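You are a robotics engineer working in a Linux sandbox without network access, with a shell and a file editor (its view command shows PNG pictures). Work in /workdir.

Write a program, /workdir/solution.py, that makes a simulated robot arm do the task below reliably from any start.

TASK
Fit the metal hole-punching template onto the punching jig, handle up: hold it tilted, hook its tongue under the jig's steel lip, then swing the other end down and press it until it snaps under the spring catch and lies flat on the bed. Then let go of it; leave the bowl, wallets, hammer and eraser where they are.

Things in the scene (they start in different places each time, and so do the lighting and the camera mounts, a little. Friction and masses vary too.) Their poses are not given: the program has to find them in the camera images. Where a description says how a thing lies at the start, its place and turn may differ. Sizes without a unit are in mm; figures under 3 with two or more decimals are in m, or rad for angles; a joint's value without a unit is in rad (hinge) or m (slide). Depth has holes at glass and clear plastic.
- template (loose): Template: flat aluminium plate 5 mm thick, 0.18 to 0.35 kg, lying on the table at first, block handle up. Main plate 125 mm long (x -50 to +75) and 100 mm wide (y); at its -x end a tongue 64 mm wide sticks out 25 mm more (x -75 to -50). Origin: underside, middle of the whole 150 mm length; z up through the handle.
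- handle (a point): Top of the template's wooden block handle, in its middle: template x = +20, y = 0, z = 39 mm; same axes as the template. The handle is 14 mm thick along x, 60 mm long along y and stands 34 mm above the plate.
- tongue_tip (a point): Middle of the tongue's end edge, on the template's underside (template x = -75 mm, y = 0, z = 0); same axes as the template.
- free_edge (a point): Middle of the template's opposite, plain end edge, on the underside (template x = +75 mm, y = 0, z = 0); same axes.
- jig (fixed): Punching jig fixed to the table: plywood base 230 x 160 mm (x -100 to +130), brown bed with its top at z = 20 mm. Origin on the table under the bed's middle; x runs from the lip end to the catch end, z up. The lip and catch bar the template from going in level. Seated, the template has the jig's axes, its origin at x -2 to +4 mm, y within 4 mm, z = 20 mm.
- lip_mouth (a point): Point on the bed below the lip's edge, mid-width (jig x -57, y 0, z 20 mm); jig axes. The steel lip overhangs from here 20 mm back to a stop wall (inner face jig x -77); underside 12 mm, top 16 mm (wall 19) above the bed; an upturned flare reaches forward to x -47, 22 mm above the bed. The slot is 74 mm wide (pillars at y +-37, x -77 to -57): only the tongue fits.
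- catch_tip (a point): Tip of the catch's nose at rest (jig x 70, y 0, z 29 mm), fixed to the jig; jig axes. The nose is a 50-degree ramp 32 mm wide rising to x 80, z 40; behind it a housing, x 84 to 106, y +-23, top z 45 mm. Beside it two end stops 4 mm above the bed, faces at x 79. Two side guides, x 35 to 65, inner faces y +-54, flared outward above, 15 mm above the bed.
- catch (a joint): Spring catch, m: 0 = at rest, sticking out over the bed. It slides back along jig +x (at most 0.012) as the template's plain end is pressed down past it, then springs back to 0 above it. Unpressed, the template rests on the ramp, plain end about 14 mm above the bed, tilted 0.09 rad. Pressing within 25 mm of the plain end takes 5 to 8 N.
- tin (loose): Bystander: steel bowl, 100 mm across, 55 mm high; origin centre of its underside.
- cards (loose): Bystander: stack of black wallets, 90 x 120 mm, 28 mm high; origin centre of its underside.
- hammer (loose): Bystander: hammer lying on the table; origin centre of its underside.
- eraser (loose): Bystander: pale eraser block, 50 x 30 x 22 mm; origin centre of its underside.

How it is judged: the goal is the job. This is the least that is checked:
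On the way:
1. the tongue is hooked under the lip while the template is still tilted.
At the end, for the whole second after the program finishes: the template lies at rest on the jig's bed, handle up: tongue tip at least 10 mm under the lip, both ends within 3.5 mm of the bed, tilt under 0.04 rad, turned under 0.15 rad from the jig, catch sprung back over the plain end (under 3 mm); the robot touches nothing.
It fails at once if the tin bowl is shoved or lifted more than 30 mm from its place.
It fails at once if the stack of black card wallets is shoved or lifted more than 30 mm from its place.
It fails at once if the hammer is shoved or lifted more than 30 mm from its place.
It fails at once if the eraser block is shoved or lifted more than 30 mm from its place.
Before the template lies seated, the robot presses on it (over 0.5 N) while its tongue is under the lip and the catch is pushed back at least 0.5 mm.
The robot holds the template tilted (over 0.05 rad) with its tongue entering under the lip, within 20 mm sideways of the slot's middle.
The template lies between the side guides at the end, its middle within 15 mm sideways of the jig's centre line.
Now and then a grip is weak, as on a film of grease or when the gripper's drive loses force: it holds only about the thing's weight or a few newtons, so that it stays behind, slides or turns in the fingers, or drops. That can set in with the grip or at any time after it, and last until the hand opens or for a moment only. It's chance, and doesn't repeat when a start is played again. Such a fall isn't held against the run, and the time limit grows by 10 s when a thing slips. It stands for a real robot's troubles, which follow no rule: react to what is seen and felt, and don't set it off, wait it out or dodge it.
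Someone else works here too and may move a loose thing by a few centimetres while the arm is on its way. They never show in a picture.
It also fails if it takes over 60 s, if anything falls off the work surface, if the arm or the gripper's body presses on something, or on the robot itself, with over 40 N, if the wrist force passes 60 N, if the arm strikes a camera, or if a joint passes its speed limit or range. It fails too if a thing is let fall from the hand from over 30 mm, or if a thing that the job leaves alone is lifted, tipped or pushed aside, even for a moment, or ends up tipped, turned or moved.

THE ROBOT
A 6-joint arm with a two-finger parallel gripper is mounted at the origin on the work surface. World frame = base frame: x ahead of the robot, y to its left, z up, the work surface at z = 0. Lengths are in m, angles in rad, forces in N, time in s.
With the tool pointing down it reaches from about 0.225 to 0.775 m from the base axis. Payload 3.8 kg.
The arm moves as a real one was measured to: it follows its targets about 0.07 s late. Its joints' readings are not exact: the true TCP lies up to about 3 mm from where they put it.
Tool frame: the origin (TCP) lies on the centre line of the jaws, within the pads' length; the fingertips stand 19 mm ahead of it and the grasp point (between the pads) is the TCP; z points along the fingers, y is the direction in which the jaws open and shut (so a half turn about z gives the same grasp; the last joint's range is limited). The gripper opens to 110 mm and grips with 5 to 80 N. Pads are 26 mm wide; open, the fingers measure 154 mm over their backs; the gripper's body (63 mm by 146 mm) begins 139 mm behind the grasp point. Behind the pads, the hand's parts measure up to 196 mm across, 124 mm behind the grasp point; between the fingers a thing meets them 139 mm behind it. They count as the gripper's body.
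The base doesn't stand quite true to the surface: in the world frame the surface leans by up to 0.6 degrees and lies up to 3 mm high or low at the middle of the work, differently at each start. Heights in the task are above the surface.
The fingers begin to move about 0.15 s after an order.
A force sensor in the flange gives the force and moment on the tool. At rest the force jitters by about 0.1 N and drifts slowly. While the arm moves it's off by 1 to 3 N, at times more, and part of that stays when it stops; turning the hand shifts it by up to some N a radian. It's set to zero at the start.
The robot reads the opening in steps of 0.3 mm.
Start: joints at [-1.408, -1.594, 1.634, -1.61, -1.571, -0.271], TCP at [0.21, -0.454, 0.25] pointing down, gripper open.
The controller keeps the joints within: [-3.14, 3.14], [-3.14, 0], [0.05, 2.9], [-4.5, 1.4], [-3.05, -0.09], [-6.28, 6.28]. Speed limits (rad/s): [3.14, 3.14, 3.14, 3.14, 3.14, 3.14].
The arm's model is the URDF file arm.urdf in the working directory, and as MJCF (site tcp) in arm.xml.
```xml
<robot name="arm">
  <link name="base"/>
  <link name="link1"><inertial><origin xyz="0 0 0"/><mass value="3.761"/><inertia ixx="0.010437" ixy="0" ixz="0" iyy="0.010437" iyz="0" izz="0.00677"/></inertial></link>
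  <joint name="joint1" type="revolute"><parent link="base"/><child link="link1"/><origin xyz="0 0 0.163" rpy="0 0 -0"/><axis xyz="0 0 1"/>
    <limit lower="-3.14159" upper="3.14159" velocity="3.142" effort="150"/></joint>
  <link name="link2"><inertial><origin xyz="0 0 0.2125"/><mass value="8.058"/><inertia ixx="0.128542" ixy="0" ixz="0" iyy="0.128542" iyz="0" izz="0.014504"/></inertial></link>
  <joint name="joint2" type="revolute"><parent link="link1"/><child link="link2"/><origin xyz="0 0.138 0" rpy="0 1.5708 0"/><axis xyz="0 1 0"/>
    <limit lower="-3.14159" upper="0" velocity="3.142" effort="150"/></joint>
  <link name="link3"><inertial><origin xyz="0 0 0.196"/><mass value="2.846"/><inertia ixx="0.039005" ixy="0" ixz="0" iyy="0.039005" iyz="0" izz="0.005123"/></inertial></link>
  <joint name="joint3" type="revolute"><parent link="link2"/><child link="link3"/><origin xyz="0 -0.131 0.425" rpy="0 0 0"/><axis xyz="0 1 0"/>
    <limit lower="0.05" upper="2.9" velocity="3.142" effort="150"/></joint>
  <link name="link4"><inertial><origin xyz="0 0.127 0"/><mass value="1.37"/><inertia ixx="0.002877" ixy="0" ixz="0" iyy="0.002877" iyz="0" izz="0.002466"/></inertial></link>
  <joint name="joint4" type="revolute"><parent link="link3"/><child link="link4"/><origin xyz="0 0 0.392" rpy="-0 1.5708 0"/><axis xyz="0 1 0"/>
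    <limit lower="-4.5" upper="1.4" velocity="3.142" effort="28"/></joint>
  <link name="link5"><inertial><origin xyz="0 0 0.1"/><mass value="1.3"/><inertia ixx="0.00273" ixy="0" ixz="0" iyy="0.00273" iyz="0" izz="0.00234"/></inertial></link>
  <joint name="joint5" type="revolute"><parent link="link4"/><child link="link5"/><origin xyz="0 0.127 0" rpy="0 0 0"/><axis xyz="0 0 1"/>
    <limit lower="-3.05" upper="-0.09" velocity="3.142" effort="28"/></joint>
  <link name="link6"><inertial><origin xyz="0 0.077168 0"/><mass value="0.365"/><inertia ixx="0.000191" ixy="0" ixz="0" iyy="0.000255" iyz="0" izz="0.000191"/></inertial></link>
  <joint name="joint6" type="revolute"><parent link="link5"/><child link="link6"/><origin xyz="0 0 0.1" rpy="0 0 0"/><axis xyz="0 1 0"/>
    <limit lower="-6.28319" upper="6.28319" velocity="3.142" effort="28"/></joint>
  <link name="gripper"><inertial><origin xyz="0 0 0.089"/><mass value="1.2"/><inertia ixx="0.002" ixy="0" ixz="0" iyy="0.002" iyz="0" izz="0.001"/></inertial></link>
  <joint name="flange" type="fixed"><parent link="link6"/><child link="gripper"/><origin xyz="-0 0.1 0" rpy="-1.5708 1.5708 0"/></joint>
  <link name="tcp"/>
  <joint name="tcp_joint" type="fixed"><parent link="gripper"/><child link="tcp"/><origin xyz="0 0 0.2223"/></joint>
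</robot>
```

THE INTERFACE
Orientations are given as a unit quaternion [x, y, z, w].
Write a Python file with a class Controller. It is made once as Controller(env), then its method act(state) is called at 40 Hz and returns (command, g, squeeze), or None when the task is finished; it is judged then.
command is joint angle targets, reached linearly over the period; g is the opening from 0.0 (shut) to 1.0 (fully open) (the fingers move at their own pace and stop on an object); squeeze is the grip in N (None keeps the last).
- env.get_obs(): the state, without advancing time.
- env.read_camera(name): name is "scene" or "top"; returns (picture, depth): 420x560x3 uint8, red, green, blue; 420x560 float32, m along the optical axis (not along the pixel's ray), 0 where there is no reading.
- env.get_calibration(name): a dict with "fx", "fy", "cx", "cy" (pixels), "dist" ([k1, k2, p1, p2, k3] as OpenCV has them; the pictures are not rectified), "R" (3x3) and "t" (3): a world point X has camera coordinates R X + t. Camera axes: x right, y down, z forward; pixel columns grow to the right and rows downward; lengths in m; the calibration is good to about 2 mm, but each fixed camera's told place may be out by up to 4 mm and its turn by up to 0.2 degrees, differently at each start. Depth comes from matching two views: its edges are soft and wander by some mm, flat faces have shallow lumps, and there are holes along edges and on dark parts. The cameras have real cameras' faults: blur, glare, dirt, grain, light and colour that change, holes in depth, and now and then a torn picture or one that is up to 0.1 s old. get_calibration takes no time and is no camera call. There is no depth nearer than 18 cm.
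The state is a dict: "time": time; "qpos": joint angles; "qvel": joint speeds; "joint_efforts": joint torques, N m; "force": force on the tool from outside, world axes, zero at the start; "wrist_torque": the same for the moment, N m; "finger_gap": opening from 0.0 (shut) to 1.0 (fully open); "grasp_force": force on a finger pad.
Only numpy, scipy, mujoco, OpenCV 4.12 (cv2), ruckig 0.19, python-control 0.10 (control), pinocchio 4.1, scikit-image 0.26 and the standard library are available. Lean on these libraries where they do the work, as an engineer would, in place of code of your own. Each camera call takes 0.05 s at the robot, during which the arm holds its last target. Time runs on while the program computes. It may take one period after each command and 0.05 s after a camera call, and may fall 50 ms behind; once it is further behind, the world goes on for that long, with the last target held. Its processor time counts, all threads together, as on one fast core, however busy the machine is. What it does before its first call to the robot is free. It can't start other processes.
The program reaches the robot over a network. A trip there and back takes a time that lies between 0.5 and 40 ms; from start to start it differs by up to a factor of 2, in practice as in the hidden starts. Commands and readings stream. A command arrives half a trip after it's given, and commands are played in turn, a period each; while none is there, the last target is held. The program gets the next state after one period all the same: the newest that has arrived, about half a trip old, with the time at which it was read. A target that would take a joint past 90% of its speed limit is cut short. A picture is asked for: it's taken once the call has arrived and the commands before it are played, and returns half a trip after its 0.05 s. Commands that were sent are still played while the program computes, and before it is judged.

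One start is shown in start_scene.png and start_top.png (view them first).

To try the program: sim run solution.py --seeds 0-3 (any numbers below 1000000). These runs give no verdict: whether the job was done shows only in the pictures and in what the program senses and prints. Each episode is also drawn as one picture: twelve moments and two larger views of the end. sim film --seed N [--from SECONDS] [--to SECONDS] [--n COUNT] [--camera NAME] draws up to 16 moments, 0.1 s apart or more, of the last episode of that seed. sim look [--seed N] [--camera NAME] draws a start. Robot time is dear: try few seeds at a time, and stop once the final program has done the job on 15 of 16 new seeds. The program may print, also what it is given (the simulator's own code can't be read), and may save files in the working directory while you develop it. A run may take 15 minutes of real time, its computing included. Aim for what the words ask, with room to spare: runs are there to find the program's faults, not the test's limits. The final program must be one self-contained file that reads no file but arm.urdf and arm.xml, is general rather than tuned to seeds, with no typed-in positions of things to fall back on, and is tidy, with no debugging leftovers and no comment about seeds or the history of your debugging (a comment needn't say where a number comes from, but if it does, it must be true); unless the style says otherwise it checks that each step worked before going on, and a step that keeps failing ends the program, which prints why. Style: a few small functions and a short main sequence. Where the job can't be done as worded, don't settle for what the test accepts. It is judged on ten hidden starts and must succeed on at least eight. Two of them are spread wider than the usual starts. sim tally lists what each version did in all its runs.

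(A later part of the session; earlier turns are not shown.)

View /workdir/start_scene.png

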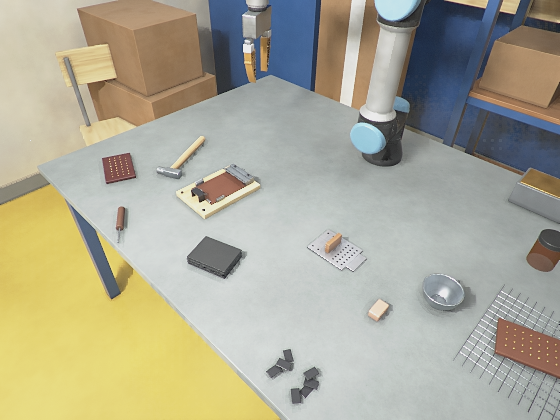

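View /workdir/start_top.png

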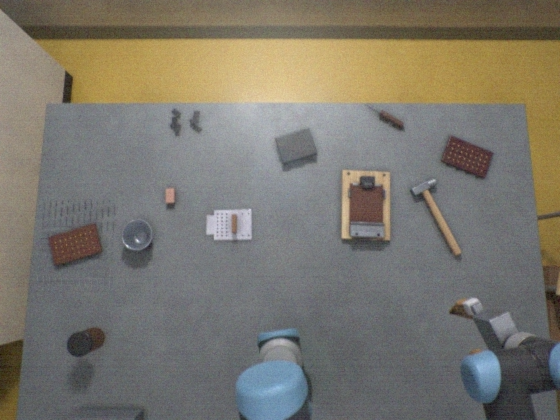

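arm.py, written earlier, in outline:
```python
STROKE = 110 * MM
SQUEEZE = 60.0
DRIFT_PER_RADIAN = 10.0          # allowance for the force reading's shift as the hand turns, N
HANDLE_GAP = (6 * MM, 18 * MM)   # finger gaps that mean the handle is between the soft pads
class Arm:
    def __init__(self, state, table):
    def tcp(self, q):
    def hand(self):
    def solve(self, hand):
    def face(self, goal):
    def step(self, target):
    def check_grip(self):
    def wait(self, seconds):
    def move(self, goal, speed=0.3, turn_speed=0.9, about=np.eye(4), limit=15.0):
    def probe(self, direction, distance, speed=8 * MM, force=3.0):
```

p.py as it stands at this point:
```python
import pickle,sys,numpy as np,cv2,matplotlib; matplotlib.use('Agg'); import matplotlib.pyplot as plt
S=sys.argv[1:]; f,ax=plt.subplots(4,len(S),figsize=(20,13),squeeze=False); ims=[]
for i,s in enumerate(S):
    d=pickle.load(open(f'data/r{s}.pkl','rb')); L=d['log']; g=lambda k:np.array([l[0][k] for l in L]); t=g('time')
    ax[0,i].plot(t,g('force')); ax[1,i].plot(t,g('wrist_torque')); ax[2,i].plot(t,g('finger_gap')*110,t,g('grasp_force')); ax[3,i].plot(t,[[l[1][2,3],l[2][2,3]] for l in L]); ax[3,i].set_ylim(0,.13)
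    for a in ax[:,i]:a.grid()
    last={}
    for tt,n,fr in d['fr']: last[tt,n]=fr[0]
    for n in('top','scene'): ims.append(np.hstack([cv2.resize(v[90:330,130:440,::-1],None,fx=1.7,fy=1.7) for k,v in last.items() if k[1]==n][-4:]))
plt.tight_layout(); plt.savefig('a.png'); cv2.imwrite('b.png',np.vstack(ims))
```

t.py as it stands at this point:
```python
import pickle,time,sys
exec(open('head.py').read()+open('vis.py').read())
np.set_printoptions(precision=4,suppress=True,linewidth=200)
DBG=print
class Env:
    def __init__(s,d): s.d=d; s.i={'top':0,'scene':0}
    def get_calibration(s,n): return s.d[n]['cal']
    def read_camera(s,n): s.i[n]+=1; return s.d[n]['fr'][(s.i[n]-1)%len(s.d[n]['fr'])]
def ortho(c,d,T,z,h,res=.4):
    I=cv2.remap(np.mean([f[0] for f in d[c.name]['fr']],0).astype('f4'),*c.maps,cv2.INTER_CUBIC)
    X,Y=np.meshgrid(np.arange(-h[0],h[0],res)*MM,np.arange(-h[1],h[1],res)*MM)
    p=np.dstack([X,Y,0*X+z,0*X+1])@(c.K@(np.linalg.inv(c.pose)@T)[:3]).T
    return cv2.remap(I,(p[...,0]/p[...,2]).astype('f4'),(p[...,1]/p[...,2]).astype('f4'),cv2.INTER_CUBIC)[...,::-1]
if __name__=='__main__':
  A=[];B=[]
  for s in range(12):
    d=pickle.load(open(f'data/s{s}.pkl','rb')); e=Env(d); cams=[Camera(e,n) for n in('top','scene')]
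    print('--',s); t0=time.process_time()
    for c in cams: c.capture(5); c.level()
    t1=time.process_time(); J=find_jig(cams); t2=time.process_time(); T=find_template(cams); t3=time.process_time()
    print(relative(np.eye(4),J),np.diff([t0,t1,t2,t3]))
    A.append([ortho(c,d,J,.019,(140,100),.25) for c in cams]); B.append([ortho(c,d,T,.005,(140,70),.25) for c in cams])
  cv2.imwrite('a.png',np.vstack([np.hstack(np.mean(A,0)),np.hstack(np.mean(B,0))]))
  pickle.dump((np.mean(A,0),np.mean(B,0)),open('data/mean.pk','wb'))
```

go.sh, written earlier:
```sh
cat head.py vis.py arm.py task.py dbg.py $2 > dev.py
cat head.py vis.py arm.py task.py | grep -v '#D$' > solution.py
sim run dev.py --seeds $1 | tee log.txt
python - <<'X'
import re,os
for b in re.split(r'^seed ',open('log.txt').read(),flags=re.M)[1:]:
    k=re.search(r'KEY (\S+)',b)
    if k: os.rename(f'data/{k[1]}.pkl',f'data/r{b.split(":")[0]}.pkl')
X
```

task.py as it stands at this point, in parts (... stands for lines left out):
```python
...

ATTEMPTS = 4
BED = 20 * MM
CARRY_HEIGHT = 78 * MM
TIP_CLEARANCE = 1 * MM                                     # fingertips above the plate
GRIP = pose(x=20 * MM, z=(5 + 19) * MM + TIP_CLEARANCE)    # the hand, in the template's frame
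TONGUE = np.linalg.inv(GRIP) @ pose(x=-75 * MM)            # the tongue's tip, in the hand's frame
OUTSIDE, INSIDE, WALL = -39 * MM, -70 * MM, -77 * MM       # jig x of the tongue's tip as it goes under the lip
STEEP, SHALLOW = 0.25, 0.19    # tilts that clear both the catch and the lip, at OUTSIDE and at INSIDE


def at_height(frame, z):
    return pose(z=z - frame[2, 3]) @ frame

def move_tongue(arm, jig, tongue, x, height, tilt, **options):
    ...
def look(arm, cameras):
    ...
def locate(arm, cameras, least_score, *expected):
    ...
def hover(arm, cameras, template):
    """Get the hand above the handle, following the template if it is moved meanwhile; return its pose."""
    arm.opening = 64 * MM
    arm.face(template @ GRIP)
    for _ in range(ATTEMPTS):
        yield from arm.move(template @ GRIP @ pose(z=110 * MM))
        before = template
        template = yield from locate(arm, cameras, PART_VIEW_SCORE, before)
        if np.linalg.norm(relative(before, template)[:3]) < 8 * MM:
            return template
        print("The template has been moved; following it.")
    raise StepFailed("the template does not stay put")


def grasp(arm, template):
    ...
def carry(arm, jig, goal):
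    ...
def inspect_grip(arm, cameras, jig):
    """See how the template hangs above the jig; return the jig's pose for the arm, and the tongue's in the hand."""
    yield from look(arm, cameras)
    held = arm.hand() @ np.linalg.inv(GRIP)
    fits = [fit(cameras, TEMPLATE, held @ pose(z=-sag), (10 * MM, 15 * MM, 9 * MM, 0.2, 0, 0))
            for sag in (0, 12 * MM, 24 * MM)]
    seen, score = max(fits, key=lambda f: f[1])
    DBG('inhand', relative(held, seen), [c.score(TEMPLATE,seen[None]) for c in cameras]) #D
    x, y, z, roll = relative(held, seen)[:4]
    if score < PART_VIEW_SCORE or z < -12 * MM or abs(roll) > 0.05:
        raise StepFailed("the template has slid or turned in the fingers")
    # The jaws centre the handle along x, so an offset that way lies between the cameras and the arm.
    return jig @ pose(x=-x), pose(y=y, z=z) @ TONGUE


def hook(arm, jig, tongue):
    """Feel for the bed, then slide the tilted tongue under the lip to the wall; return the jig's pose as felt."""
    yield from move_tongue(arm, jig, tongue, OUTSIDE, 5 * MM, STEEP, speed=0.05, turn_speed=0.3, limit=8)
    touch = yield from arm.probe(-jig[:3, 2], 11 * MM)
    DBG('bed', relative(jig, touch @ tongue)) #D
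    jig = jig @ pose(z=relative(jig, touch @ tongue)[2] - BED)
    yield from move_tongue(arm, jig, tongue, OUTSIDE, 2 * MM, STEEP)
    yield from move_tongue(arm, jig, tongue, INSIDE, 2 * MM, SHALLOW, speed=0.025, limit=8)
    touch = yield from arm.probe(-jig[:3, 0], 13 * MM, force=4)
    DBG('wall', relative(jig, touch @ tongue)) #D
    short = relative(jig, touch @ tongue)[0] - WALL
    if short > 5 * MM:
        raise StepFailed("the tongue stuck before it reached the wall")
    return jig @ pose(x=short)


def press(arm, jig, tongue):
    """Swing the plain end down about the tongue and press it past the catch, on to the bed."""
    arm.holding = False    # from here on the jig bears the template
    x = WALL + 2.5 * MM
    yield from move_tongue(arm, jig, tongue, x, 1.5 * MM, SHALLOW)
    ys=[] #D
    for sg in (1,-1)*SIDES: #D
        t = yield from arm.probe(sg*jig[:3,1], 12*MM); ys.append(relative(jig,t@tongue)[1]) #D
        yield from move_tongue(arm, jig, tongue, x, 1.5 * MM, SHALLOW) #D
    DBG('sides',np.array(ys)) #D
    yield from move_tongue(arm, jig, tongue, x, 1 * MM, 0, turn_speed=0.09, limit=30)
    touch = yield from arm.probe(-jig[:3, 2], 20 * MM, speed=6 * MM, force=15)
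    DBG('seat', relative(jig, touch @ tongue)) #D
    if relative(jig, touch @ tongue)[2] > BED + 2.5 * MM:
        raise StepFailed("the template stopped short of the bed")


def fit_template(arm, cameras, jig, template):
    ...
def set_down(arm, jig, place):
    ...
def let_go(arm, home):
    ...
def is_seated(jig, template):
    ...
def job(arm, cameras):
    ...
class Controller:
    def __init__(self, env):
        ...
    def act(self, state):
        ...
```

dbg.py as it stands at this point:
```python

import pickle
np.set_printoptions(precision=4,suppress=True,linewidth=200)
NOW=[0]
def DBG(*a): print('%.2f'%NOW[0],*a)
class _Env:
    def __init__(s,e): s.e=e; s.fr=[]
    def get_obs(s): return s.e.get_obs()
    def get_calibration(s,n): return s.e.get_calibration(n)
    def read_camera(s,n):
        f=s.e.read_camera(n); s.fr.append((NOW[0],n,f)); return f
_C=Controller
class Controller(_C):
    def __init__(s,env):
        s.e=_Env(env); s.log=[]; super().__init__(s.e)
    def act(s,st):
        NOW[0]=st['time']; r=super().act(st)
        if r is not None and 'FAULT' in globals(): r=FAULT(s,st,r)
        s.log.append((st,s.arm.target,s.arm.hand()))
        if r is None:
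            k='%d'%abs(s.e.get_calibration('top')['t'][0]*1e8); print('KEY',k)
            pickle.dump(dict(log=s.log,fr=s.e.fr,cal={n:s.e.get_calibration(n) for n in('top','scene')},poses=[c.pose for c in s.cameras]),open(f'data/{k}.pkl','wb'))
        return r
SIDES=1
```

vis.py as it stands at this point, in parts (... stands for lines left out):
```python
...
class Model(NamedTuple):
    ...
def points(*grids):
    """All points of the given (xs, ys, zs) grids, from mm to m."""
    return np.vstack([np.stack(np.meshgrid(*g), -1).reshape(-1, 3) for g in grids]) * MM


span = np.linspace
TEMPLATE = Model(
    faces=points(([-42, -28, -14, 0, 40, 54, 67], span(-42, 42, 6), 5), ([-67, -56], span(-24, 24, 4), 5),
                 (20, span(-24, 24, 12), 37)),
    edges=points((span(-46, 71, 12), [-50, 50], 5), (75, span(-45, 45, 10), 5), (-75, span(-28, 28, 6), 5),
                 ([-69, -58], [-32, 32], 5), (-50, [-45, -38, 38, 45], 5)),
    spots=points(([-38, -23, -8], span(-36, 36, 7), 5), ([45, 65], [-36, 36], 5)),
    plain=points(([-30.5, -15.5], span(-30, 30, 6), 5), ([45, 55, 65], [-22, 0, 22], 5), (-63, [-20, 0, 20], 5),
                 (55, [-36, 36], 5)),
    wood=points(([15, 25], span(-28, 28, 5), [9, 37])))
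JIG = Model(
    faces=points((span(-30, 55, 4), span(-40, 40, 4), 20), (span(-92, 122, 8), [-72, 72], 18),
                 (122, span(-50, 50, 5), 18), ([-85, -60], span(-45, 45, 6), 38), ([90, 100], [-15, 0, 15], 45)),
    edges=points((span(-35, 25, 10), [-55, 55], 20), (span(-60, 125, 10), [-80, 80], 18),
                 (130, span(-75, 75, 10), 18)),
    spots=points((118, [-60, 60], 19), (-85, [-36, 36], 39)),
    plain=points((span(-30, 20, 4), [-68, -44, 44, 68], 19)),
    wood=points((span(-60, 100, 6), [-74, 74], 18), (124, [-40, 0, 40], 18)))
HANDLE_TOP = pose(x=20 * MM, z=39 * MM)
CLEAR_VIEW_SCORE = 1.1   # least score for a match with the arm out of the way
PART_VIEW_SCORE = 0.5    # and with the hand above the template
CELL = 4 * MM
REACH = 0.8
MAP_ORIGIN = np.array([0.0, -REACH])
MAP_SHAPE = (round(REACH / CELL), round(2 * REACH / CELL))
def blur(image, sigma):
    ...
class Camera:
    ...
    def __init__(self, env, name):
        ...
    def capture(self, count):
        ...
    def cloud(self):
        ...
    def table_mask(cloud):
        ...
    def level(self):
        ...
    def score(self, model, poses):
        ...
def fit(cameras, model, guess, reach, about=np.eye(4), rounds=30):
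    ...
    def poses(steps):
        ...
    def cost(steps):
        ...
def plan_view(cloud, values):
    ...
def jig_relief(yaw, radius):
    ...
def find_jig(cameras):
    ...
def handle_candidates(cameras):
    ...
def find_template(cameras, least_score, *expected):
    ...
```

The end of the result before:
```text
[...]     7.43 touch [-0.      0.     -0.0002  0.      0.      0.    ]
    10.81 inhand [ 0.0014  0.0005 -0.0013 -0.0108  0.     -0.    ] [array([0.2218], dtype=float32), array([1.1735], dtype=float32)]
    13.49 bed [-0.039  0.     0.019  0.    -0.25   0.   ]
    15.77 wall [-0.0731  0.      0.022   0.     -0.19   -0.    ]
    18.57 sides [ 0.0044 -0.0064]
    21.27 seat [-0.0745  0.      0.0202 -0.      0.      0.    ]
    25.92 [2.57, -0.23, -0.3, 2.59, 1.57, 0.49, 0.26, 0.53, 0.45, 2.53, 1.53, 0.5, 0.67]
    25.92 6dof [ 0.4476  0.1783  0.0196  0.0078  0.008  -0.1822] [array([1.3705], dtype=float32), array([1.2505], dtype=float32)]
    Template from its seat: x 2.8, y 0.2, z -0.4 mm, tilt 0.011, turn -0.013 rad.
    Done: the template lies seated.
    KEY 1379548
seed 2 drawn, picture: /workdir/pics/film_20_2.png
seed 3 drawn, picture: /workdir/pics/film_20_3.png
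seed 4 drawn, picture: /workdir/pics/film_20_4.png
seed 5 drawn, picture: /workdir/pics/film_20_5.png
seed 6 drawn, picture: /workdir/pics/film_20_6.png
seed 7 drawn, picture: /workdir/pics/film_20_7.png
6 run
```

```bash
cd /workdir; rm data/[0-9]*.pkl; python - <<'E'
s=open('task.py').read()
a=s.index("        yield from arm.move(template @ GRIP @ pose(z=110"); b=s.index('        print("The template has been moved')
s=s[:a]+'''        for height in (110 * MM, 50 * MM):
            yield from arm.move(template @ GRIP @ pose(z=height))
            before = template
            template = yield from locate(arm, cameras, PART_VIEW_SCORE, before)
            if np.linalg.norm(relative(before, template)[:3]) > 8 * MM:
                break
        else:
            return template
'''+s[b:]
s=s.replace("arm.opening = 64 * MM","arm.opening = 72 * MM")
open('task.py','w').write(s)
s=open('dbg.py').read().replace("SIDES=1","SIDES=0").replace("fr=s.e.fr,","fr=s.e.fr[-8:],")
open('dbg.py','w').write(s)
E
sed -i 's/sim run dev.py --seeds $1 | tee log.txt/sim run dev.py --seeds $1 > log.txt; cut -c1-220 log.txt/' go.sh; bash go.sh 3,7; python p.py 3 7
```

View /workdir/a.png

```text
seed 3: ran (30.47 s, 2.58 s of it while the program computed)
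  peaks (forces smoothed over 0.04 s; joint_speed as a share of its limit): {'wrist_N': 12.86, 'joint_speed': 0.43}; upsets: ['template was moved 25 mm at 2.7 s']
  printed:
    0.62 0.9223874807357788 [-0.0005  0.0033  0.      0.      0.      0.0013]
    0.98 [-0.24, -0.37, 0.1, 0.12, 0.41, 0.17, 2.17, 1.23, -0.14, -0.32, 0.37, 0.21, 2.17, 1.24]
    0.98 6dof [ 0.5836 -0.2396 -0.     -0.0047 -0.0024 -2.9177] [array([1.0846], dtype=float32), array([1.131], dtype=float32)]
    3.61 [1.27, 0.08, 0.08, 0.44, 0.28, -0.15, -0.31, 0.39, 0.29, 1.73, 0.83]
    3.61 6dof [ 0.5707 -0.2178  0.      0.0031 -0.0011 -2.9276] [array([0.7508], dtype=float32), array([1.0619], dtype=float32)]
    The template has been moved; following it.
    4.97 [1.57, -0.2, -0.39, 0.1, 0.08, 0.41, 0.19, -0.12, -0.33, 0.37, 0.23, 1.57, 0.69]
    4.97 6dof [ 0.5707 -0.2171  0.0005  0.0041 -0.0019 -2.9266] [array([0.5447], dtype=float32), array([1.0445], dtype=float32)]
    6.53 [1.37, -0.25, -0.42, 0.12, 0.08, 0.48, 0.29, -0.17, -0.33, 0.37, 0.22]
    6.53 6dof [ 0.5713 -0.2186 -0.0002  0.0022  0.008  -2.912 ] [array([0.3485], dtype=float32), array([1.0491], dtype=float32)]
    9.86 touch [ 0.      0.     -0.0042  0.      0.      0.    ]
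    15.16 inhand [ 0.0009 -0.0098  0.0015 -0.0374  0.     -0.    ] [array([0.1169], dtype=float32), array([1.0649], dtype=float32)]
    17.88 bed [-0.039   0.      0.0188  0.     -0.25    0.    ]
    20.43 wall [-0.0755  0.      0.022   0.     -0.19    0.    ]
    20.63 sides []
    23.38 seat [-0.0745 -0.      0.0202 -0.      0.      0.    ]
    28.26 [2.53, -0.22, -0.37, 0.62, 0.22, 2.55, 1.57, 0.5, 0.5, -0.37, -0.23, 2.55, 1.61, 0.47, 0.51]
    28.26 6dof [0.5389 0.277  0.0204 0.0236 0.0003 0.0271] [array([1.2311], dtype=float32), array([1.3512], dtype=float32)]
    Template from its seat: x 2.5, y 0.6, z 0.4 mm, tilt 0.024, turn -0.011 rad.
    Done: the template lies seated.
    KEY 2009347
seed 7: ran (26.46 s, 2.29 s of it while the program computed)
  peaks (forces smoothed over 0.04 s; joint_speed as a share of its limit): {'wrist_N': 14.23, 'joint_speed': 0.4}
  printed:
    0.62 0.9666665196418762 [-0.004   0.0024  0.      0.      0.      0.0002]
    0.99 [-0.26, -0.31, -0.2, 0.32, 0.1, 0.26, 0.19, 0.02, 2.7, 1.43, 0.34, 0.19, 0.16, 0.29, 2.7, 1.42]
    0.99 6dof [ 0.5646 -0.1435 -0.0001 -0.0067 -0.0002 -1.2601] [array([1.4535], dtype=float32), array([1.3296], dtype=float32)]
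    3.83 [1.54, -0.24, -0.33, 0.06, 0.37, 0.13, 0.23, 0.4, 0.22, 0.15, 0.18, 1.52, 0.68]
    3.83 6dof [ 0.5646 -0.1435  0.0003  0.0052 -0.0128 -1.2595] [array([0.2526], dtype=float32), array([1.3098], dtype=float32)]
    5.41 [1.45, -0.23, -0.31, -0.04, -0.06, 0.16, 0.3, 0.03, 0.04, 0.06, -0.0, 0.27, 0.1, 1.47, 0.71]
    5.41 6dof [ 0.5644 -0.144   0.0001  0.0047 -0.0182 -1.2643] [array([0.2246], dtype=float32), array([1.2863], dtype=float32)]
    8.35 touch [ 0.      0.     -0.0002 -0.      0.      0.    ]
    11.72 inhand [ 0.0008  0.0011 -0.0012  0.0026  0.     -0.    ] [array([0.2387], dtype=float32), array([1.2065], dtype=float32)]
    14.38 bed [-0.039  0.     0.019  0.    -0.25   0.   ]
    16.71 wall [-0.0737  0.      0.022   0.     -0.19   -0.    ]
    16.91 sides []
    19.61 seat [-0.0745  0.      0.0203 -0.      0.      0.    ]
    24.26 [2.54, -0.24, -0.32, 0.17, 0.0, 2.56, 1.55, 0.49, 0.47, 0.52, 0.48, 2.58, 1.56, 0.62, 0.68]
    24.26 6dof [ 0.447   0.1772  0.0195 -0.0025  0.0037 -0.1901] [array([1.3423], dtype=float32), array([1.2561], dtype=float32)]
    Template from its seat: x 2.4, y -1.0, z -0.5 mm, tilt 0.004, turn -0.021 rad.
    Done: the template lies seated.
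    KEY 1379548
seed 3 drawn, picture: /workdir/pics/film_22_3.png
seed 7 drawn, picture: /workdir/pics/film_22_7.png
2 run
rm: cannot remove 'data/[0-9]*.pkl': No such file or directory
```

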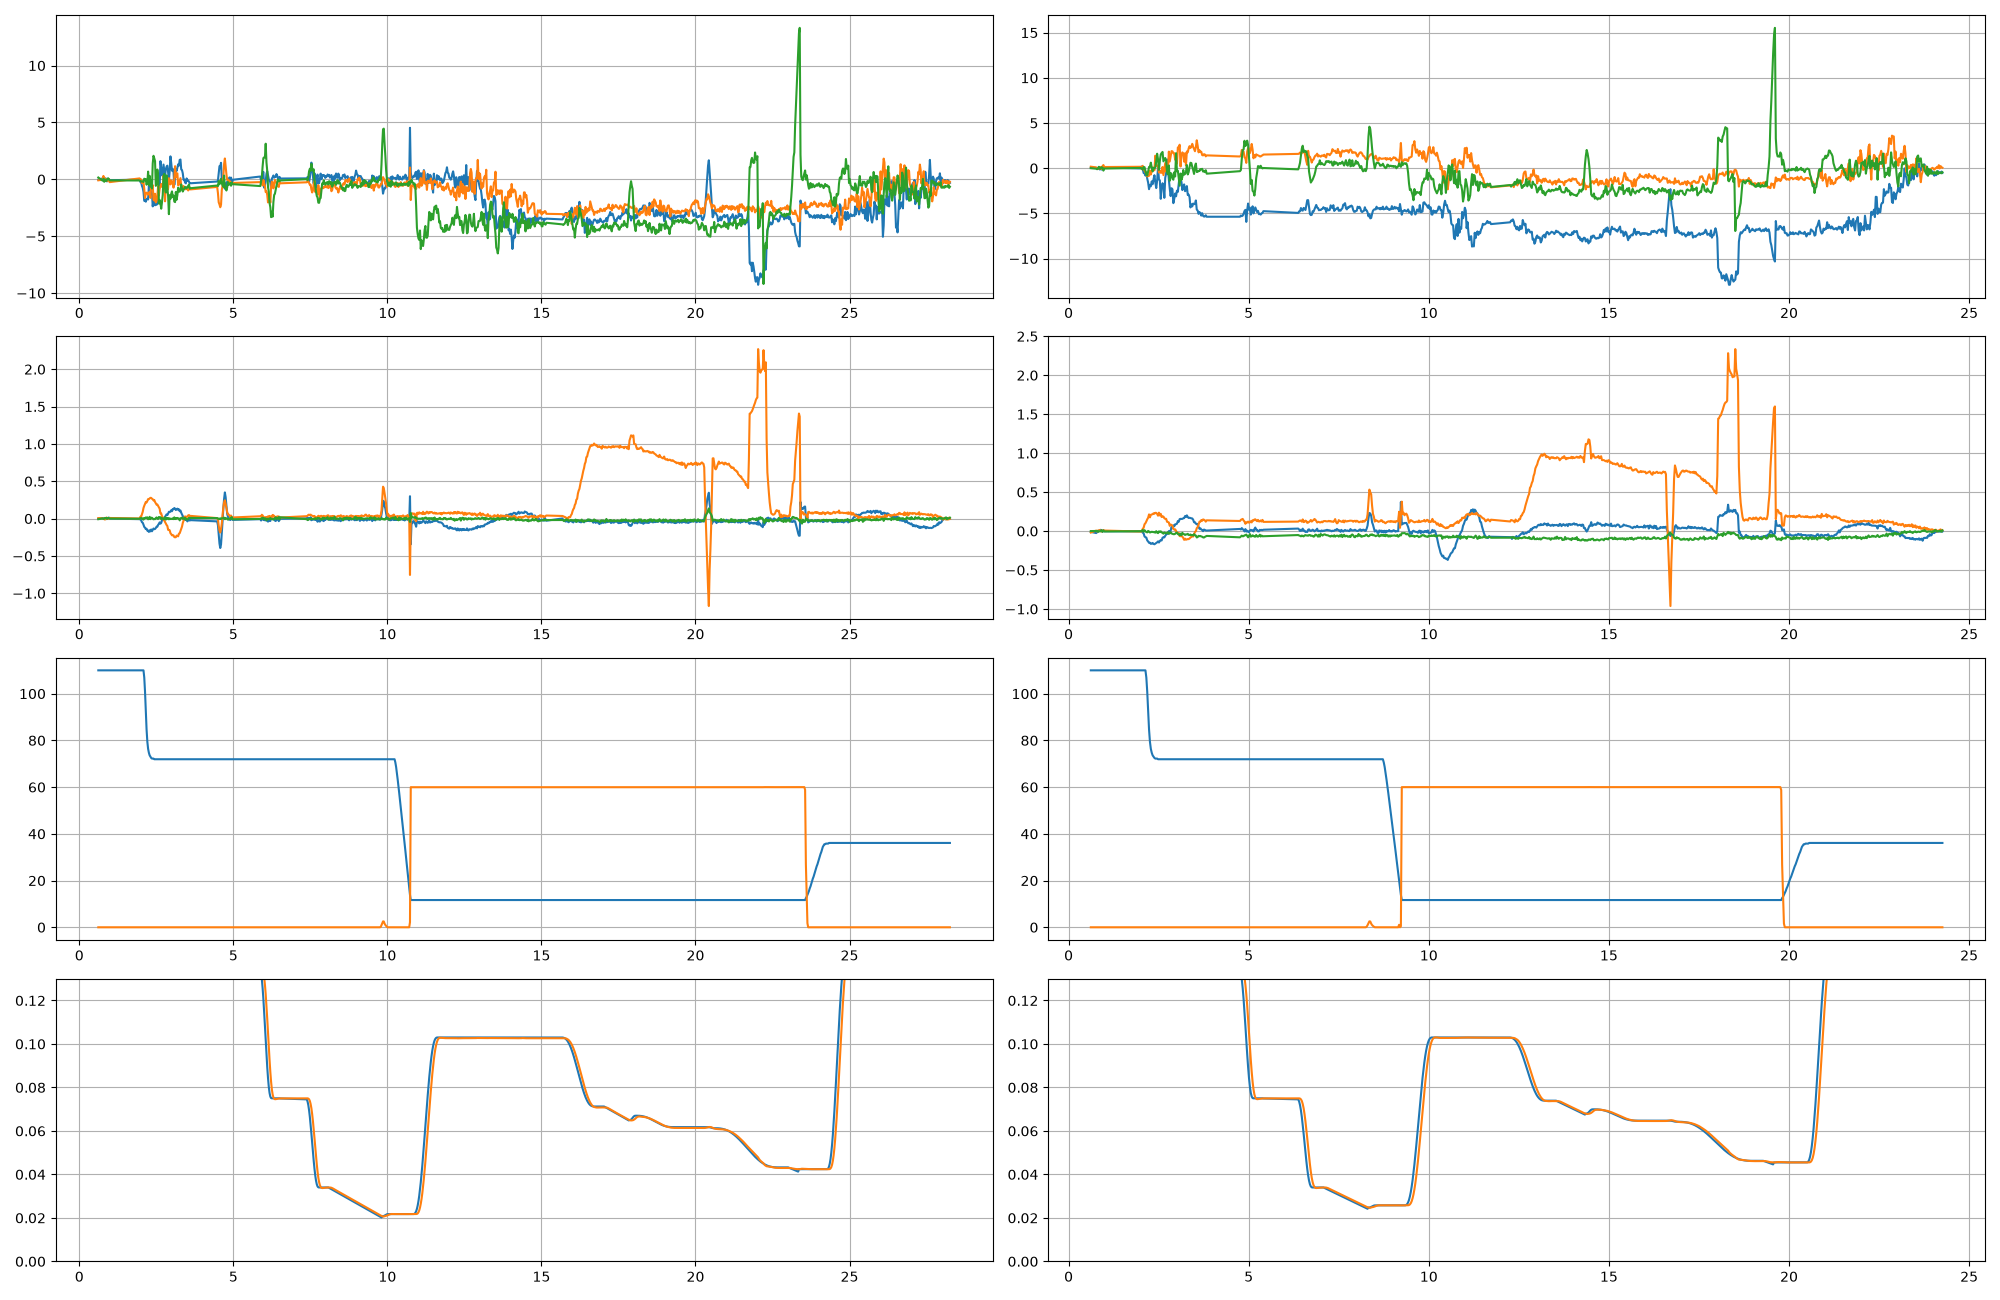

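```bash
cd /workdir; cat > t2.py <<'E'
from t import *
import t
for s in (3,7):
    d=pickle.load(open(f'data/r{s}.pkl','rb'))
    dd={n:dict(cal=d['cal'][n],fr=[f for _,m,f in d['fr'] if m==n]) for n in('top','scene')}
    cams=[Camera(Env(dd),n) for n in dd]
    for c,p in zip(cams,d['poses']): c.pose=p; c.capture(4)
    i=np.argmax([l[0]['force'][2] for l in d['log']]); print('hand',relative(np.eye(4),d['log'][i][2]))
    T=find_template(cams,1)
    for r in (30,60,120): F,sc=fit(cams,TEMPLATE,T@pose(.002,.002,yaw=.03),(.005,.005,.004,.1,.1,.1),rounds=r); print(r,relative(np.eye(4),F),sc)
    x,y,z,_,_,w=relative(np.eye(4),T)
    for c in cams:
        print(c.name,relative(np.eye(4),fit([c],TEMPLATE,pose(x,y,.02,yaw=w),(.005,.005,0,0,0,.1))[0]),relative(np.eye(4),fit([c],JIG,pose(x,y,yaw=w),(.01,.01,0,0,0,.1))[0]))
    hw=relative(np.eye(4),d['log'][i][2])[5]
    im=np.hstack([ortho(c,dd,pose(x,y,yaw=hw),.025,(140,100),.3) for c in cams]); im[::40]*=.6
    cv2.imwrite(f'o{s}.png',im.clip(0,255).astype('u1'))
cv2.imwrite('a.png',np.vstack([cv2.imread(f'o{s}.png') for s in (3,7)]))
E
python t2.py
```

View /workdir/a.png

```text
hand [ 0.5575  0.2871  0.0424  0.0005 -0.0015  0.0385]
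[-0.22, -0.37, 0.62, 0.22, 2.55, 1.57, 0.5, 0.5, -0.37, -0.23, 2.55, 1.61, 0.47, 0.51]
6dof [0.5389 0.277  0.0204 0.0236 0.0003 0.0271] [array([1.2311], dtype=float32), array([1.3512], dtype=float32)]
30 [ 0.5389  0.2768  0.0203  0.0214 -0.0011  0.0299] 2.58600115776062
60 [ 0.5388  0.2767  0.0202  0.0185 -0.0014  0.0302] 2.594247341156006
120 [ 0.5388  0.2767  0.0202  0.0183 -0.0025  0.0298] 2.5944910049438477
top [0.5384 0.2769 0.02   0.     0.     0.0178] [0.5366 0.2765 0.     0.     0.     0.0344]
scene [0.539  0.2762 0.02   0.     0.     0.024 ] [0.5364 0.2754 0.     0.     0.     0.0411]
hand [ 0.4677  0.1737  0.0455  0.0005 -0.0014 -0.1693]
[-0.24, -0.32, 0.17, 0.0, 2.56, 1.55, 0.49, 0.47, 0.52, 0.48, 2.58, 1.56, 0.62, 0.68]
6dof [ 0.447   0.1772  0.0195 -0.0025  0.0037 -0.1901] [array([1.3423], dtype=float32), array([1.2561], dtype=float32)]
30 [ 0.4472  0.1775  0.0196 -0.0028 -0.0025 -0.1892] 2.596351385116577
60 [ 0.4472  0.1773  0.0195 -0.0051 -0.0035 -0.1895] 2.609318733215332
120 [ 0.4472  0.1773  0.0195 -0.0051 -0.0035 -0.1895] 2.609318733215332
top [ 0.4466  0.178   0.02    0.      0.     -0.1747] [ 0.445   0.1789  0.      0.      0.     -0.1645]
scene [ 0.4484  0.177   0.02    0.      0.     -0.198 ] [ 0.4452  0.1785  0.      0.      0.     -0.1716]
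```

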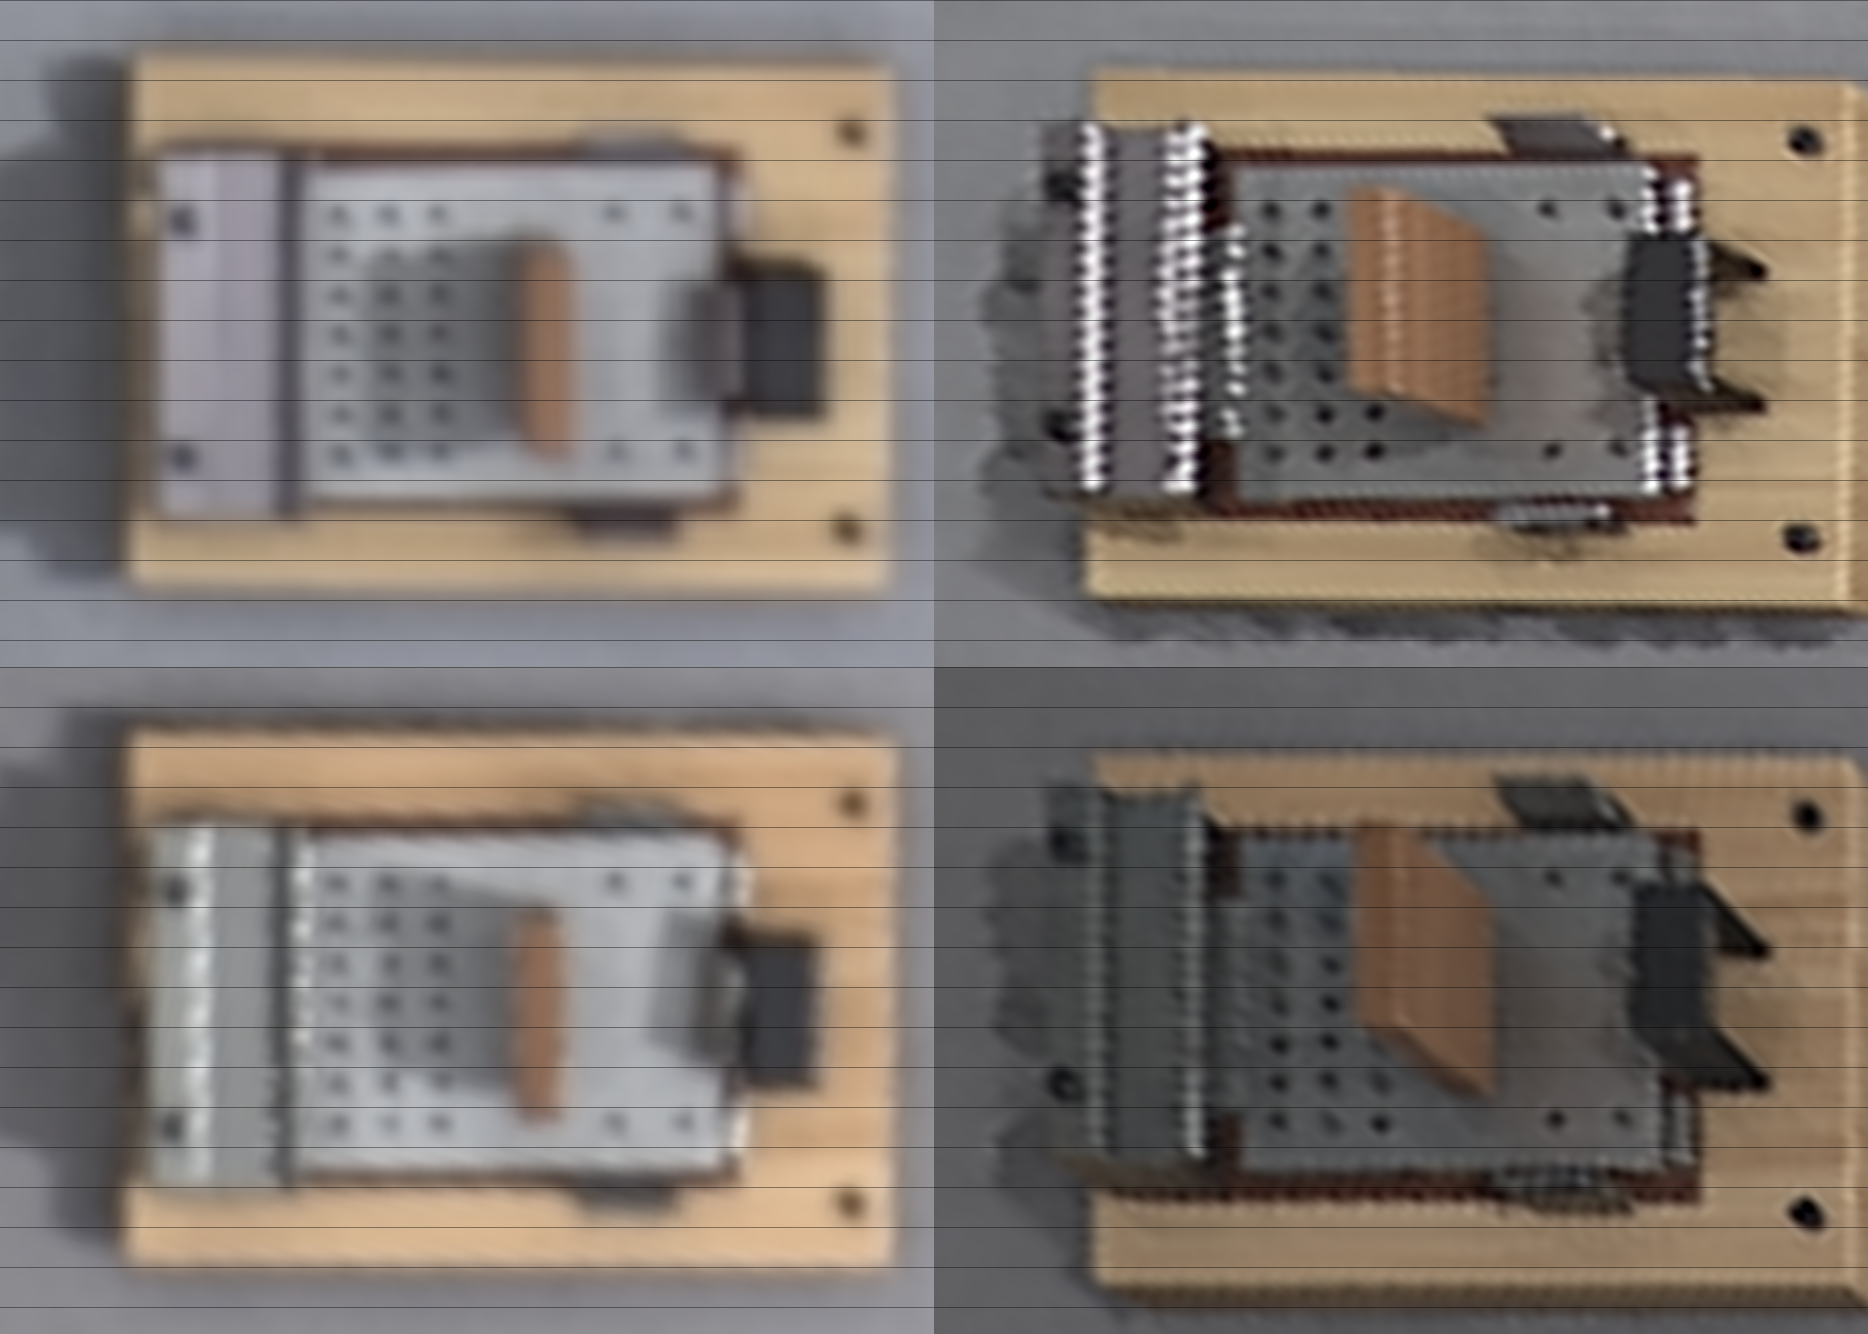

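```bash
cd /workdir; cat > t3.py <<'E'
from t import *
import t
from scipy.optimize import minimize
t.DBG=lambda *a:0
t.JIG=JIG._replace(spots=points((0,0,20)), edges=np.vstack([JIG.edges,points((-100,[-75,-70,-65,65,70,75],18))]))
S=[]
for s in range(12):
    d=pickle.load(open(f'data/s{s}.pkl','rb')); e=Env(d); cams=[Camera(e,n) for n in('top','scene')]
    for c in cams: c.capture(6); c.level()
    J=find_jig(cams); S.append((cams,J))
for p0 in ((117,60,19),(-85,36,40)):
    f=lambda p:-sum(c.score(JIG._replace(spots=points((p[0],[-p[1],p[1]],p[2]))),J[None])[0] for cs,J in S for c in cs)
    print(minimize(f,p0,method='Nelder-Mead',options=dict(initial_simplex=np.vstack([p0,p0+2*np.eye(3)]))).x)
for a,b in (((118,19),(-85,39)),((117,19),(-85,41)),((116,19),(-85,41)),((117,20),(-84,41))):
    M=JIG._replace(spots=points((a[0],[-60,60],a[1]),(b[0],[-36,36],b[1])))
    R=np.array([[relative(J,fit([c],M,J,(.004,.004,0,0,0,.04))[0])[[0,1,5]] for c in cs] for cs,J in S]); print(a,b,R.mean(0).ravel(),R.std(0).ravel())
E
python t3.py
```

```text
[117.0528  60.1167  21.0207]
[-85.3767  35.4692  41.7406]
(118, 19) (-85, 39) [ 0.0002  0.0003 -0.0018 -0.0012 -0.0002  0.0003] [0.001  0.0009 0.0108 0.0021 0.001  0.0154]
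(117, 19) (-85, 41) [ 0.0003  0.0003 -0.0015 -0.0005 -0.0001 -0.0021] [0.0013 0.0008 0.0124 0.0023 0.0008 0.0153]
(116, 19) (-85, 41) [ 0.0008  0.0004 -0.0029 -0.0003 -0.0002  0.0045] [0.0011 0.0008 0.0108 0.0021 0.0007 0.0152]
(117, 20) (-84, 41) [ 0.      0.0004 -0.0028 -0.001   0.0001 -0.0001] [0.0012 0.0008 0.0108 0.0023 0.0007 0.0154]
```

```bash
cd /workdir; sed -i 's/spots=points((118, \[-60, 60\], 19), (-85, \[-36, 36\], 39))/spots=points((117, [-60, 60], 20), (-85, [-35, 35], 41))/' vis.py
cat > t3.py <<'E'
from t import *
import t
for s in range(12):
    d=pickle.load(open(f'data/s{s}.pkl','rb')); e=Env(d); cams=[Camera(e,n) for n in('top','scene')]
    for c in cams: c.capture(6); c.level()
    J=find_jig(cams)
    # independent check: straight-line fit to the bed's two long edges
    out=[]
    for c in cams:
        I=ortho(c,d,J,.02,(140,100),.5)[...,1]; g=np.gradient(blur(I,2),axis=0); xs=np.r_[-35:22]
        lo=[(np.argmin(g[78:102,int((x+140)*2)])+78)/2-100 for x in xs]; hi=[(np.argmax(g[298:322,int((x+140)*2)])+298)/2-100 for x in xs]
        out+=list(np.polyfit(xs,(np.array(lo)+hi)/2,1))
    print('      ',s,relative(np.eye(4),J)[[0,1,5]],np.array(out))
E
python t3.py
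```

```text
0.9371212124824524 [-0.0051 -0.0021  0.      0.      0.      0.0141]
       0 [ 0.5706 -0.2423 -0.292 ] [-0.0044 -0.1625 -0.0096  0.2705]
0.9438671469688416 [ 0.0043 -0.0064  0.      0.      0.     -0.0083]
       1 [0.5481 0.279  0.267 ] [0.004  0.0414 0.0024 0.4118]
0.9312564134597778 [-0.0042  0.0029  0.      0.      0.     -0.0035]
       2 [ 0.625  -0.1595 -0.2432] [-0.0019  0.3113 -0.0051  0.2142]
0.9232445955276489 [0.0012 0.003  0.     0.     0.     0.0092]
       3 [0.5367 0.2758 0.054 ] [-0.0031  0.2461 -0.0044  0.07  ]
0.9321075677871704 [0.0059 0.005  0.     0.     0.     0.0013]
       4 [ 0.5291 -0.075  -0.2572] [ 0.0082  0.0704  0.0097 -0.6999]
0.958246648311615 [ 0.0055  0.0009  0.      0.      0.     -0.0061]
       5 [ 0.5693  0.1269 -0.1344] [-0.0007  0.1968  0.0038 -0.4864]
0.9424781203269958 [0.0093 0.0061 0.     0.     0.     0.0201]
       6 [ 0.5486 -0.1827 -0.0676] [-0.0017  0.1463 -0.0116 -0.0811]
0.9660951495170593 [-0.0021  0.0021  0.      0.      0.     -0.0069]
       7 [ 0.4462  0.1781 -0.1642] [ 0.0009 -0.1118 -0.0039  0.5695]
0.9670479893684387 [0.0055 0.0022 0.     0.     0.     0.0097]
       8 [ 0.4567 -0.1834  0.1762] [-0.0014  1.0513  0.0004 -0.2429]
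0.9615054726600647 [-0.0083  0.0021  0.      0.      0.      0.0008]
       9 [0.4907 0.1104 0.1712] [-0.0106 -0.197  -0.0026 -0.0094]
0.9399132132530212 [ 0.006   0.0068  0.      0.      0.     -0.0024]
       10 [ 0.5303 -0.2838 -0.2069] [-0.0037 -0.017  -0.0032 -0.0573]
0.9247006177902222 [ 0.0042 -0.0006  0.      0.      0.      0.0054]
       11 [ 0.4723 -0.2803 -0.2753] [-0.0169 -0.0174 -0.0071 -0.3262]
```

```bash
cd /workdir; sed -i 's/abs(roll) > 0.05/abs(roll) > 0.07/; s/-39 \* MM, -70 \* MM/-39 * MM, -69 * MM/; s/short > 5 \* MM/short > 6 * MM/; s/x = WALL + 2.5 \* MM/x = WALL + 2 * MM/' task.py
cat > fault.py <<'E'
_fj=find_jig; FS={}
def find_jig(c): FS['jig']=_fj(c); return FS['jig']
def FAULT(s,st,r):
    if 'jig' not in FS: return r
    mode={8:0,9:1,10:2,11:3}[min([(8,.4567),(9,.4907),(10,.5303),(11,.4723)],key=lambda a:abs(a[1]-FS['jig'][0,3]))[0]]
    tip=relative(FS['jig'],s.arm.target@TONGUE); h=relative(FS['jig'],s.arm.target)
    if 't' not in FS and s.arm.holding and [tip[4]<-.02, tip[4]<-.1 and tip[0]<-.06, np.hypot(*h[:2])<.16, tip[4]<-.1 and tip[0]<-.055][mode]:
        FS['t']=st['time']; DBG('FAULT',mode)
    if 't' in FS and 'over' not in FS:
        if mode<3:
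            if st['time']<FS['t']+.35: return r[0],.3,r[2]
        elif s.arm.holding: return r[0],r[1],5.
        FS['over']=1
    return r
E
bash go.sh 8-11 fault.py | grep -v '^ *[0-9.]* \[' 
```

```text
seed 8: ran (43.71 s, 4.44 s of it while the program computed)
  peaks (forces smoothed over 0.04 s; joint_speed as a share of its limit): {'wrist_N': 14.14, 'joint_speed': 0.72}; upsets: ['template was moved 16 mm at 3.7 s']
  printed:
    0.62 0.9667105674743652 [0.0051 0.0019 0.     0.     0.     0.0125]
    0.98 6dof [ 0.5702  0.1953  0.0012  0.0118 -0.0037 -1.8132] [array([1.37], dtype=float32), array([1.3037], dtype=float32)]
    4.57 6dof [ 0.5755  0.2061 -0.0012 -0.017   0.0004 -1.8226] [array([-0.0012], dtype=float32), array([1.5007], dtype=float32)]
    The template has been moved; following it.
    5.97 6dof [ 0.5761  0.2064 -0.0004 -0.0091  0.0061 -1.8238] [array([-0.0084], dtype=float32), array([1.4878], dtype=float32)]
    7.60 6dof [ 0.5771  0.2063 -0.0001  0.0045 -0.014  -1.809 ] [array([0.0131], dtype=float32), array([1.3861], dtype=float32)]
    10.40 touch [0.    0.    0.001 0.    0.    0.   ]
    14.60 inhand [-0.0008 -0.0058 -0.0027  0.009   0.     -0.    ] [array([0.1501], dtype=float32), array([0.9599], dtype=float32)]
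    15.34 FAULT 0
    Attempt 1 stopped at 15.7 s: the grip has gone weak.
    On the way back the template slipped out of the fingers.
    21.09 6dof [ 0.5016 -0.1803  0.0363 -0.0113 -0.192   0.1121] [array([1.5784], dtype=float32), array([0.9053], dtype=float32)]
    Template from its seat: x 45.1, y -4.4, z 16.3 mm, tilt 0.192, turn -0.060 rad.
    23.74 6dof [ 0.5022 -0.1793  0.0364 -0.0013 -0.1907  0.1242] [array([1.0179], dtype=float32), array([0.8994], dtype=float32)]
    25.30 6dof [ 0.5021 -0.1796  0.0372 -0.0244 -0.2068  0.1219] [array([0.8472], dtype=float32), array([0.8806], dtype=float32)]
    28.12 touch [ 0.     -0.      0.0002  0.      0.      0.    ]
    29.98 inhand [-0.0005 -0.0017 -0.0017  0.028   0.     -0.    ] [array([0.2054], dtype=float32), array([0.9534], dtype=float32)]
    32.42 bed [-0.039   0.      0.0207 -0.     -0.25   -0.    ]
    35.27 wall [-0.0773  0.      0.022  -0.     -0.19    0.    ]
    35.47 sides []
    38.39 seat [-0.075   0.      0.0191  0.      0.      0.    ]
    41.54 6dof [ 0.4577 -0.1835  0.0201  0.0057  0.0042  0.1728] [array([1.3398], dtype=float32), array([0.8746], dtype=float32)]
    Template from its seat: x 1.3, y 0.0, z 0.1 mm, tilt 0.007, turn 0.001 rad.
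    Done: the template lies seated.
    KEY 1481756
seed 9: ran (19.42 s, 1.76 s of it while the program computed)
  peaks (forces smoothed over 0.04 s; joint_speed as a share of its limit): {'wrist_N': 18.65, 'joint_speed': 0.67}; upsets: ['template was moved 22 mm at 3.2 s']
  printed:
    0.62 0.9603709578514099 [-0.0077  0.0025  0.      0.      0.     -0.0057]
    1.00 6dof [ 0.6183 -0.1978 -0.0003  0.0021  0.0128  2.2613] [array([0.9033], dtype=float32), array([1.3877], dtype=float32)]
    4.14 6dof [ 0.5985 -0.2092 -0.0006 -0.0026  0.0013  2.2634] [array([0.0561], dtype=float32), array([1.4035], dtype=float32)]
    The template has been moved; following it.
    5.35 6dof [ 0.6001 -0.2085 -0.0003 -0.0137  0.0092  2.278 ] [array([0.0385], dtype=float32), array([1.3699], dtype=float32)]
    6.75 6dof [ 0.598  -0.2103 -0.0012 -0.0126  0.0115  2.2654] [array([0.0586], dtype=float32), array([1.4147], dtype=float32)]
    9.50 touch [ 0.      0.      0.0006 -0.      0.      0.    ]
    13.88 inhand [ 0.0035  0.0022 -0.0006 -0.0163  0.      0.    ] [array([0.1152], dtype=float32), array([1.152], dtype=float32)]
    16.43 bed [-0.039   0.      0.0203  0.     -0.25    0.    ]
    17.27 FAULT 1
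    Attempt 1 stopped at 17.6 s: the grip has gone weak.
    Giving up: the hand or the template bumped into something.
    KEY 2779150
seed 10: ran (41.36 s, 3.35 s of it while the program computed)
  peaks (forces smoothed over 0.04 s; joint_speed as a share of its limit): {'wrist_N': 12.58, 'joint_speed': 0.62}
  printed:
    0.62 0.9386829137802124 [0.0062 0.0067 0.     0.     0.     0.0064]
    0.98 6dof [0.487  0.2395 0.0009 0.0082 0.0077 1.1656] [array([1.3935], dtype=float32), array([1.259], dtype=float32)]
    4.62 6dof [ 0.4854  0.2391  0.0008 -0.0078  0.0133  1.1799] [array([0.0995], dtype=float32), array([1.3383], dtype=float32)]
    6.22 6dof [0.4876 0.2397 0.0011 0.0231 0.0186 1.1476] [array([0.1761], dtype=float32), array([1.1434], dtype=float32)]
    9.69 touch [-0.      0.     -0.0063  0.      0.     -0.    ]
    12.87 FAULT 2
    Attempt 1 stopped at 13.2 s: the grip has gone weak.
    On the way back the template slipped out of the fingers.
    16.84 6dof [ 0.5649 -0.1587 -0.0003  0.0214  0.0118 -0.2053] [array([1.2545], dtype=float32), array([1.2617], dtype=float32)]
    Template from its seat: x 7.7, y 130.2, z -20.0 mm, tilt 0.000, turn 0.010 rad.
    19.86 6dof [ 0.5635 -0.1594 -0.0006  0.0208  0.0266 -0.1973] [array([0.1339], dtype=float32), array([1.3858], dtype=float32)]
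    21.25 6dof [ 0.563  -0.1598 -0.0011  0.0201  0.0005 -0.1988] [array([0.1135], dtype=float32), array([1.3762], dtype=float32)]
    24.68 touch [ 0.     -0.     -0.0056 -0.      0.      0.    ]
    27.38 inhand [-0.0007  0.0029  0.0037  0.0056  0.      0.    ] [array([0.4576], dtype=float32), array([1.2085], dtype=float32)]
    30.13 bed [-0.039   0.      0.0189 -0.     -0.25   -0.    ]
    33.06 wall [-0.0779  0.      0.022  -0.     -0.19   -0.    ]
    33.26 sides []
    35.98 seat [-0.075   0.      0.0203  0.      0.     -0.    ]
    39.11 6dof [ 0.5303 -0.2844  0.0211  0.014  -0.0008 -0.2264] [array([1.2681], dtype=float32), array([1.1879], dtype=float32)]
    Template from its seat: x -0.3, y -0.1, z 1.1 mm, tilt 0.014, turn -0.018 rad.
    Done: the template lies seated.
    KEY 1258167
seed 11: ran (52.65 s, 2.84 s of it while the program computed)
  peaks (forces smoothed over 0.04 s; joint_speed as a share of its limit): {'wrist_N': 12.36, 'joint_speed': 0.47}
  printed:
    0.61 0.9271968007087708 [ 0.0039 -0.001   0.      0.      0.     -0.0017]
    0.98 6dof [ 0.5908  0.1252  0.0001  0.0186 -0.0066 -0.7713] [array([0.7923], dtype=float32), array([1.6592], dtype=float32)]
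    4.24 6dof [ 0.5913  0.1257  0.0005  0.0037 -0.0041 -0.7704] [array([0.0012], dtype=float32), array([1.6761], dtype=float32)]
    5.62 6dof [ 0.5903  0.1248 -0.0002  0.026  -0.0011 -0.7816] [array([0.0047], dtype=float32), array([1.6511], dtype=float32)]
    8.92 touch [ 0.      0.     -0.0032 -0.      0.      0.    ]
    12.62 inhand [-0.0021 -0.0002  0.0026 -0.0224  0.     -0.    ] [array([0.3521], dtype=float32), array([1.2926], dtype=float32)]
    15.33 bed [-0.039   0.      0.0194 -0.     -0.25   -0.    ]
    16.21 FAULT 3
    Attempt 1 stopped at 16.4 s: the grip has gone weak.
    26.16 6dof [ 0.5906  0.1248 -0.0003  0.0005 -0.0041 -0.7745] [array([0.7303], dtype=float32), array([1.6659], dtype=float32)]
    Template from its seat: x 1.8, y 422.7, z -20.0 mm, tilt 0.000, turn -0.497 rad.
    29.52 6dof [ 0.5911  0.1258  0.0006  0.0143  0.0089 -0.7844] [array([0.0029], dtype=float32), array([1.6404], dtype=float32)]
    30.96 6dof [ 0.591   0.1253  0.0005  0.0247  0.0007 -0.7811] [array([-0.0006], dtype=float32), array([1.6899], dtype=float32)]
    34.08 touch [ 0.      0.     -0.0032 -0.      0.      0.    ]
    37.78 inhand [-0.0021  0.0005  0.003  -0.0236  0.     -0.    ] [array([0.3408], dtype=float32), array([1.3689], dtype=float32)]
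    40.42 bed [-0.039  -0.      0.0197  0.     -0.25    0.    ]
    43.17 wall [-0.0764 -0.      0.022   0.     -0.19   -0.    ]
    43.37 sides []
    46.04 seat [-0.075   0.      0.0205 -0.      0.     -0.    ]
    50.57 6dof [ 0.4723 -0.2813  0.0195 -0.0282  0.0137 -0.2913] [array([0.9512], dtype=float32), array([1.234], dtype=float32)]
    Template from its seat: x 0.3, y -0.5, z -0.5 mm, tilt 0.031, turn -0.011 rad.
    Done: the template lies seated.
    KEY 3186037
seed 8 drawn, picture: /workdir/pics/film_26_8.png
seed 9 drawn, picture: /workdir/pics/film_26_9.png
seed 10 drawn, picture: /workdir/pics/film_26_10.png
seed 11 drawn, picture: /workdir/pics/film_26_11.png
4 run
```

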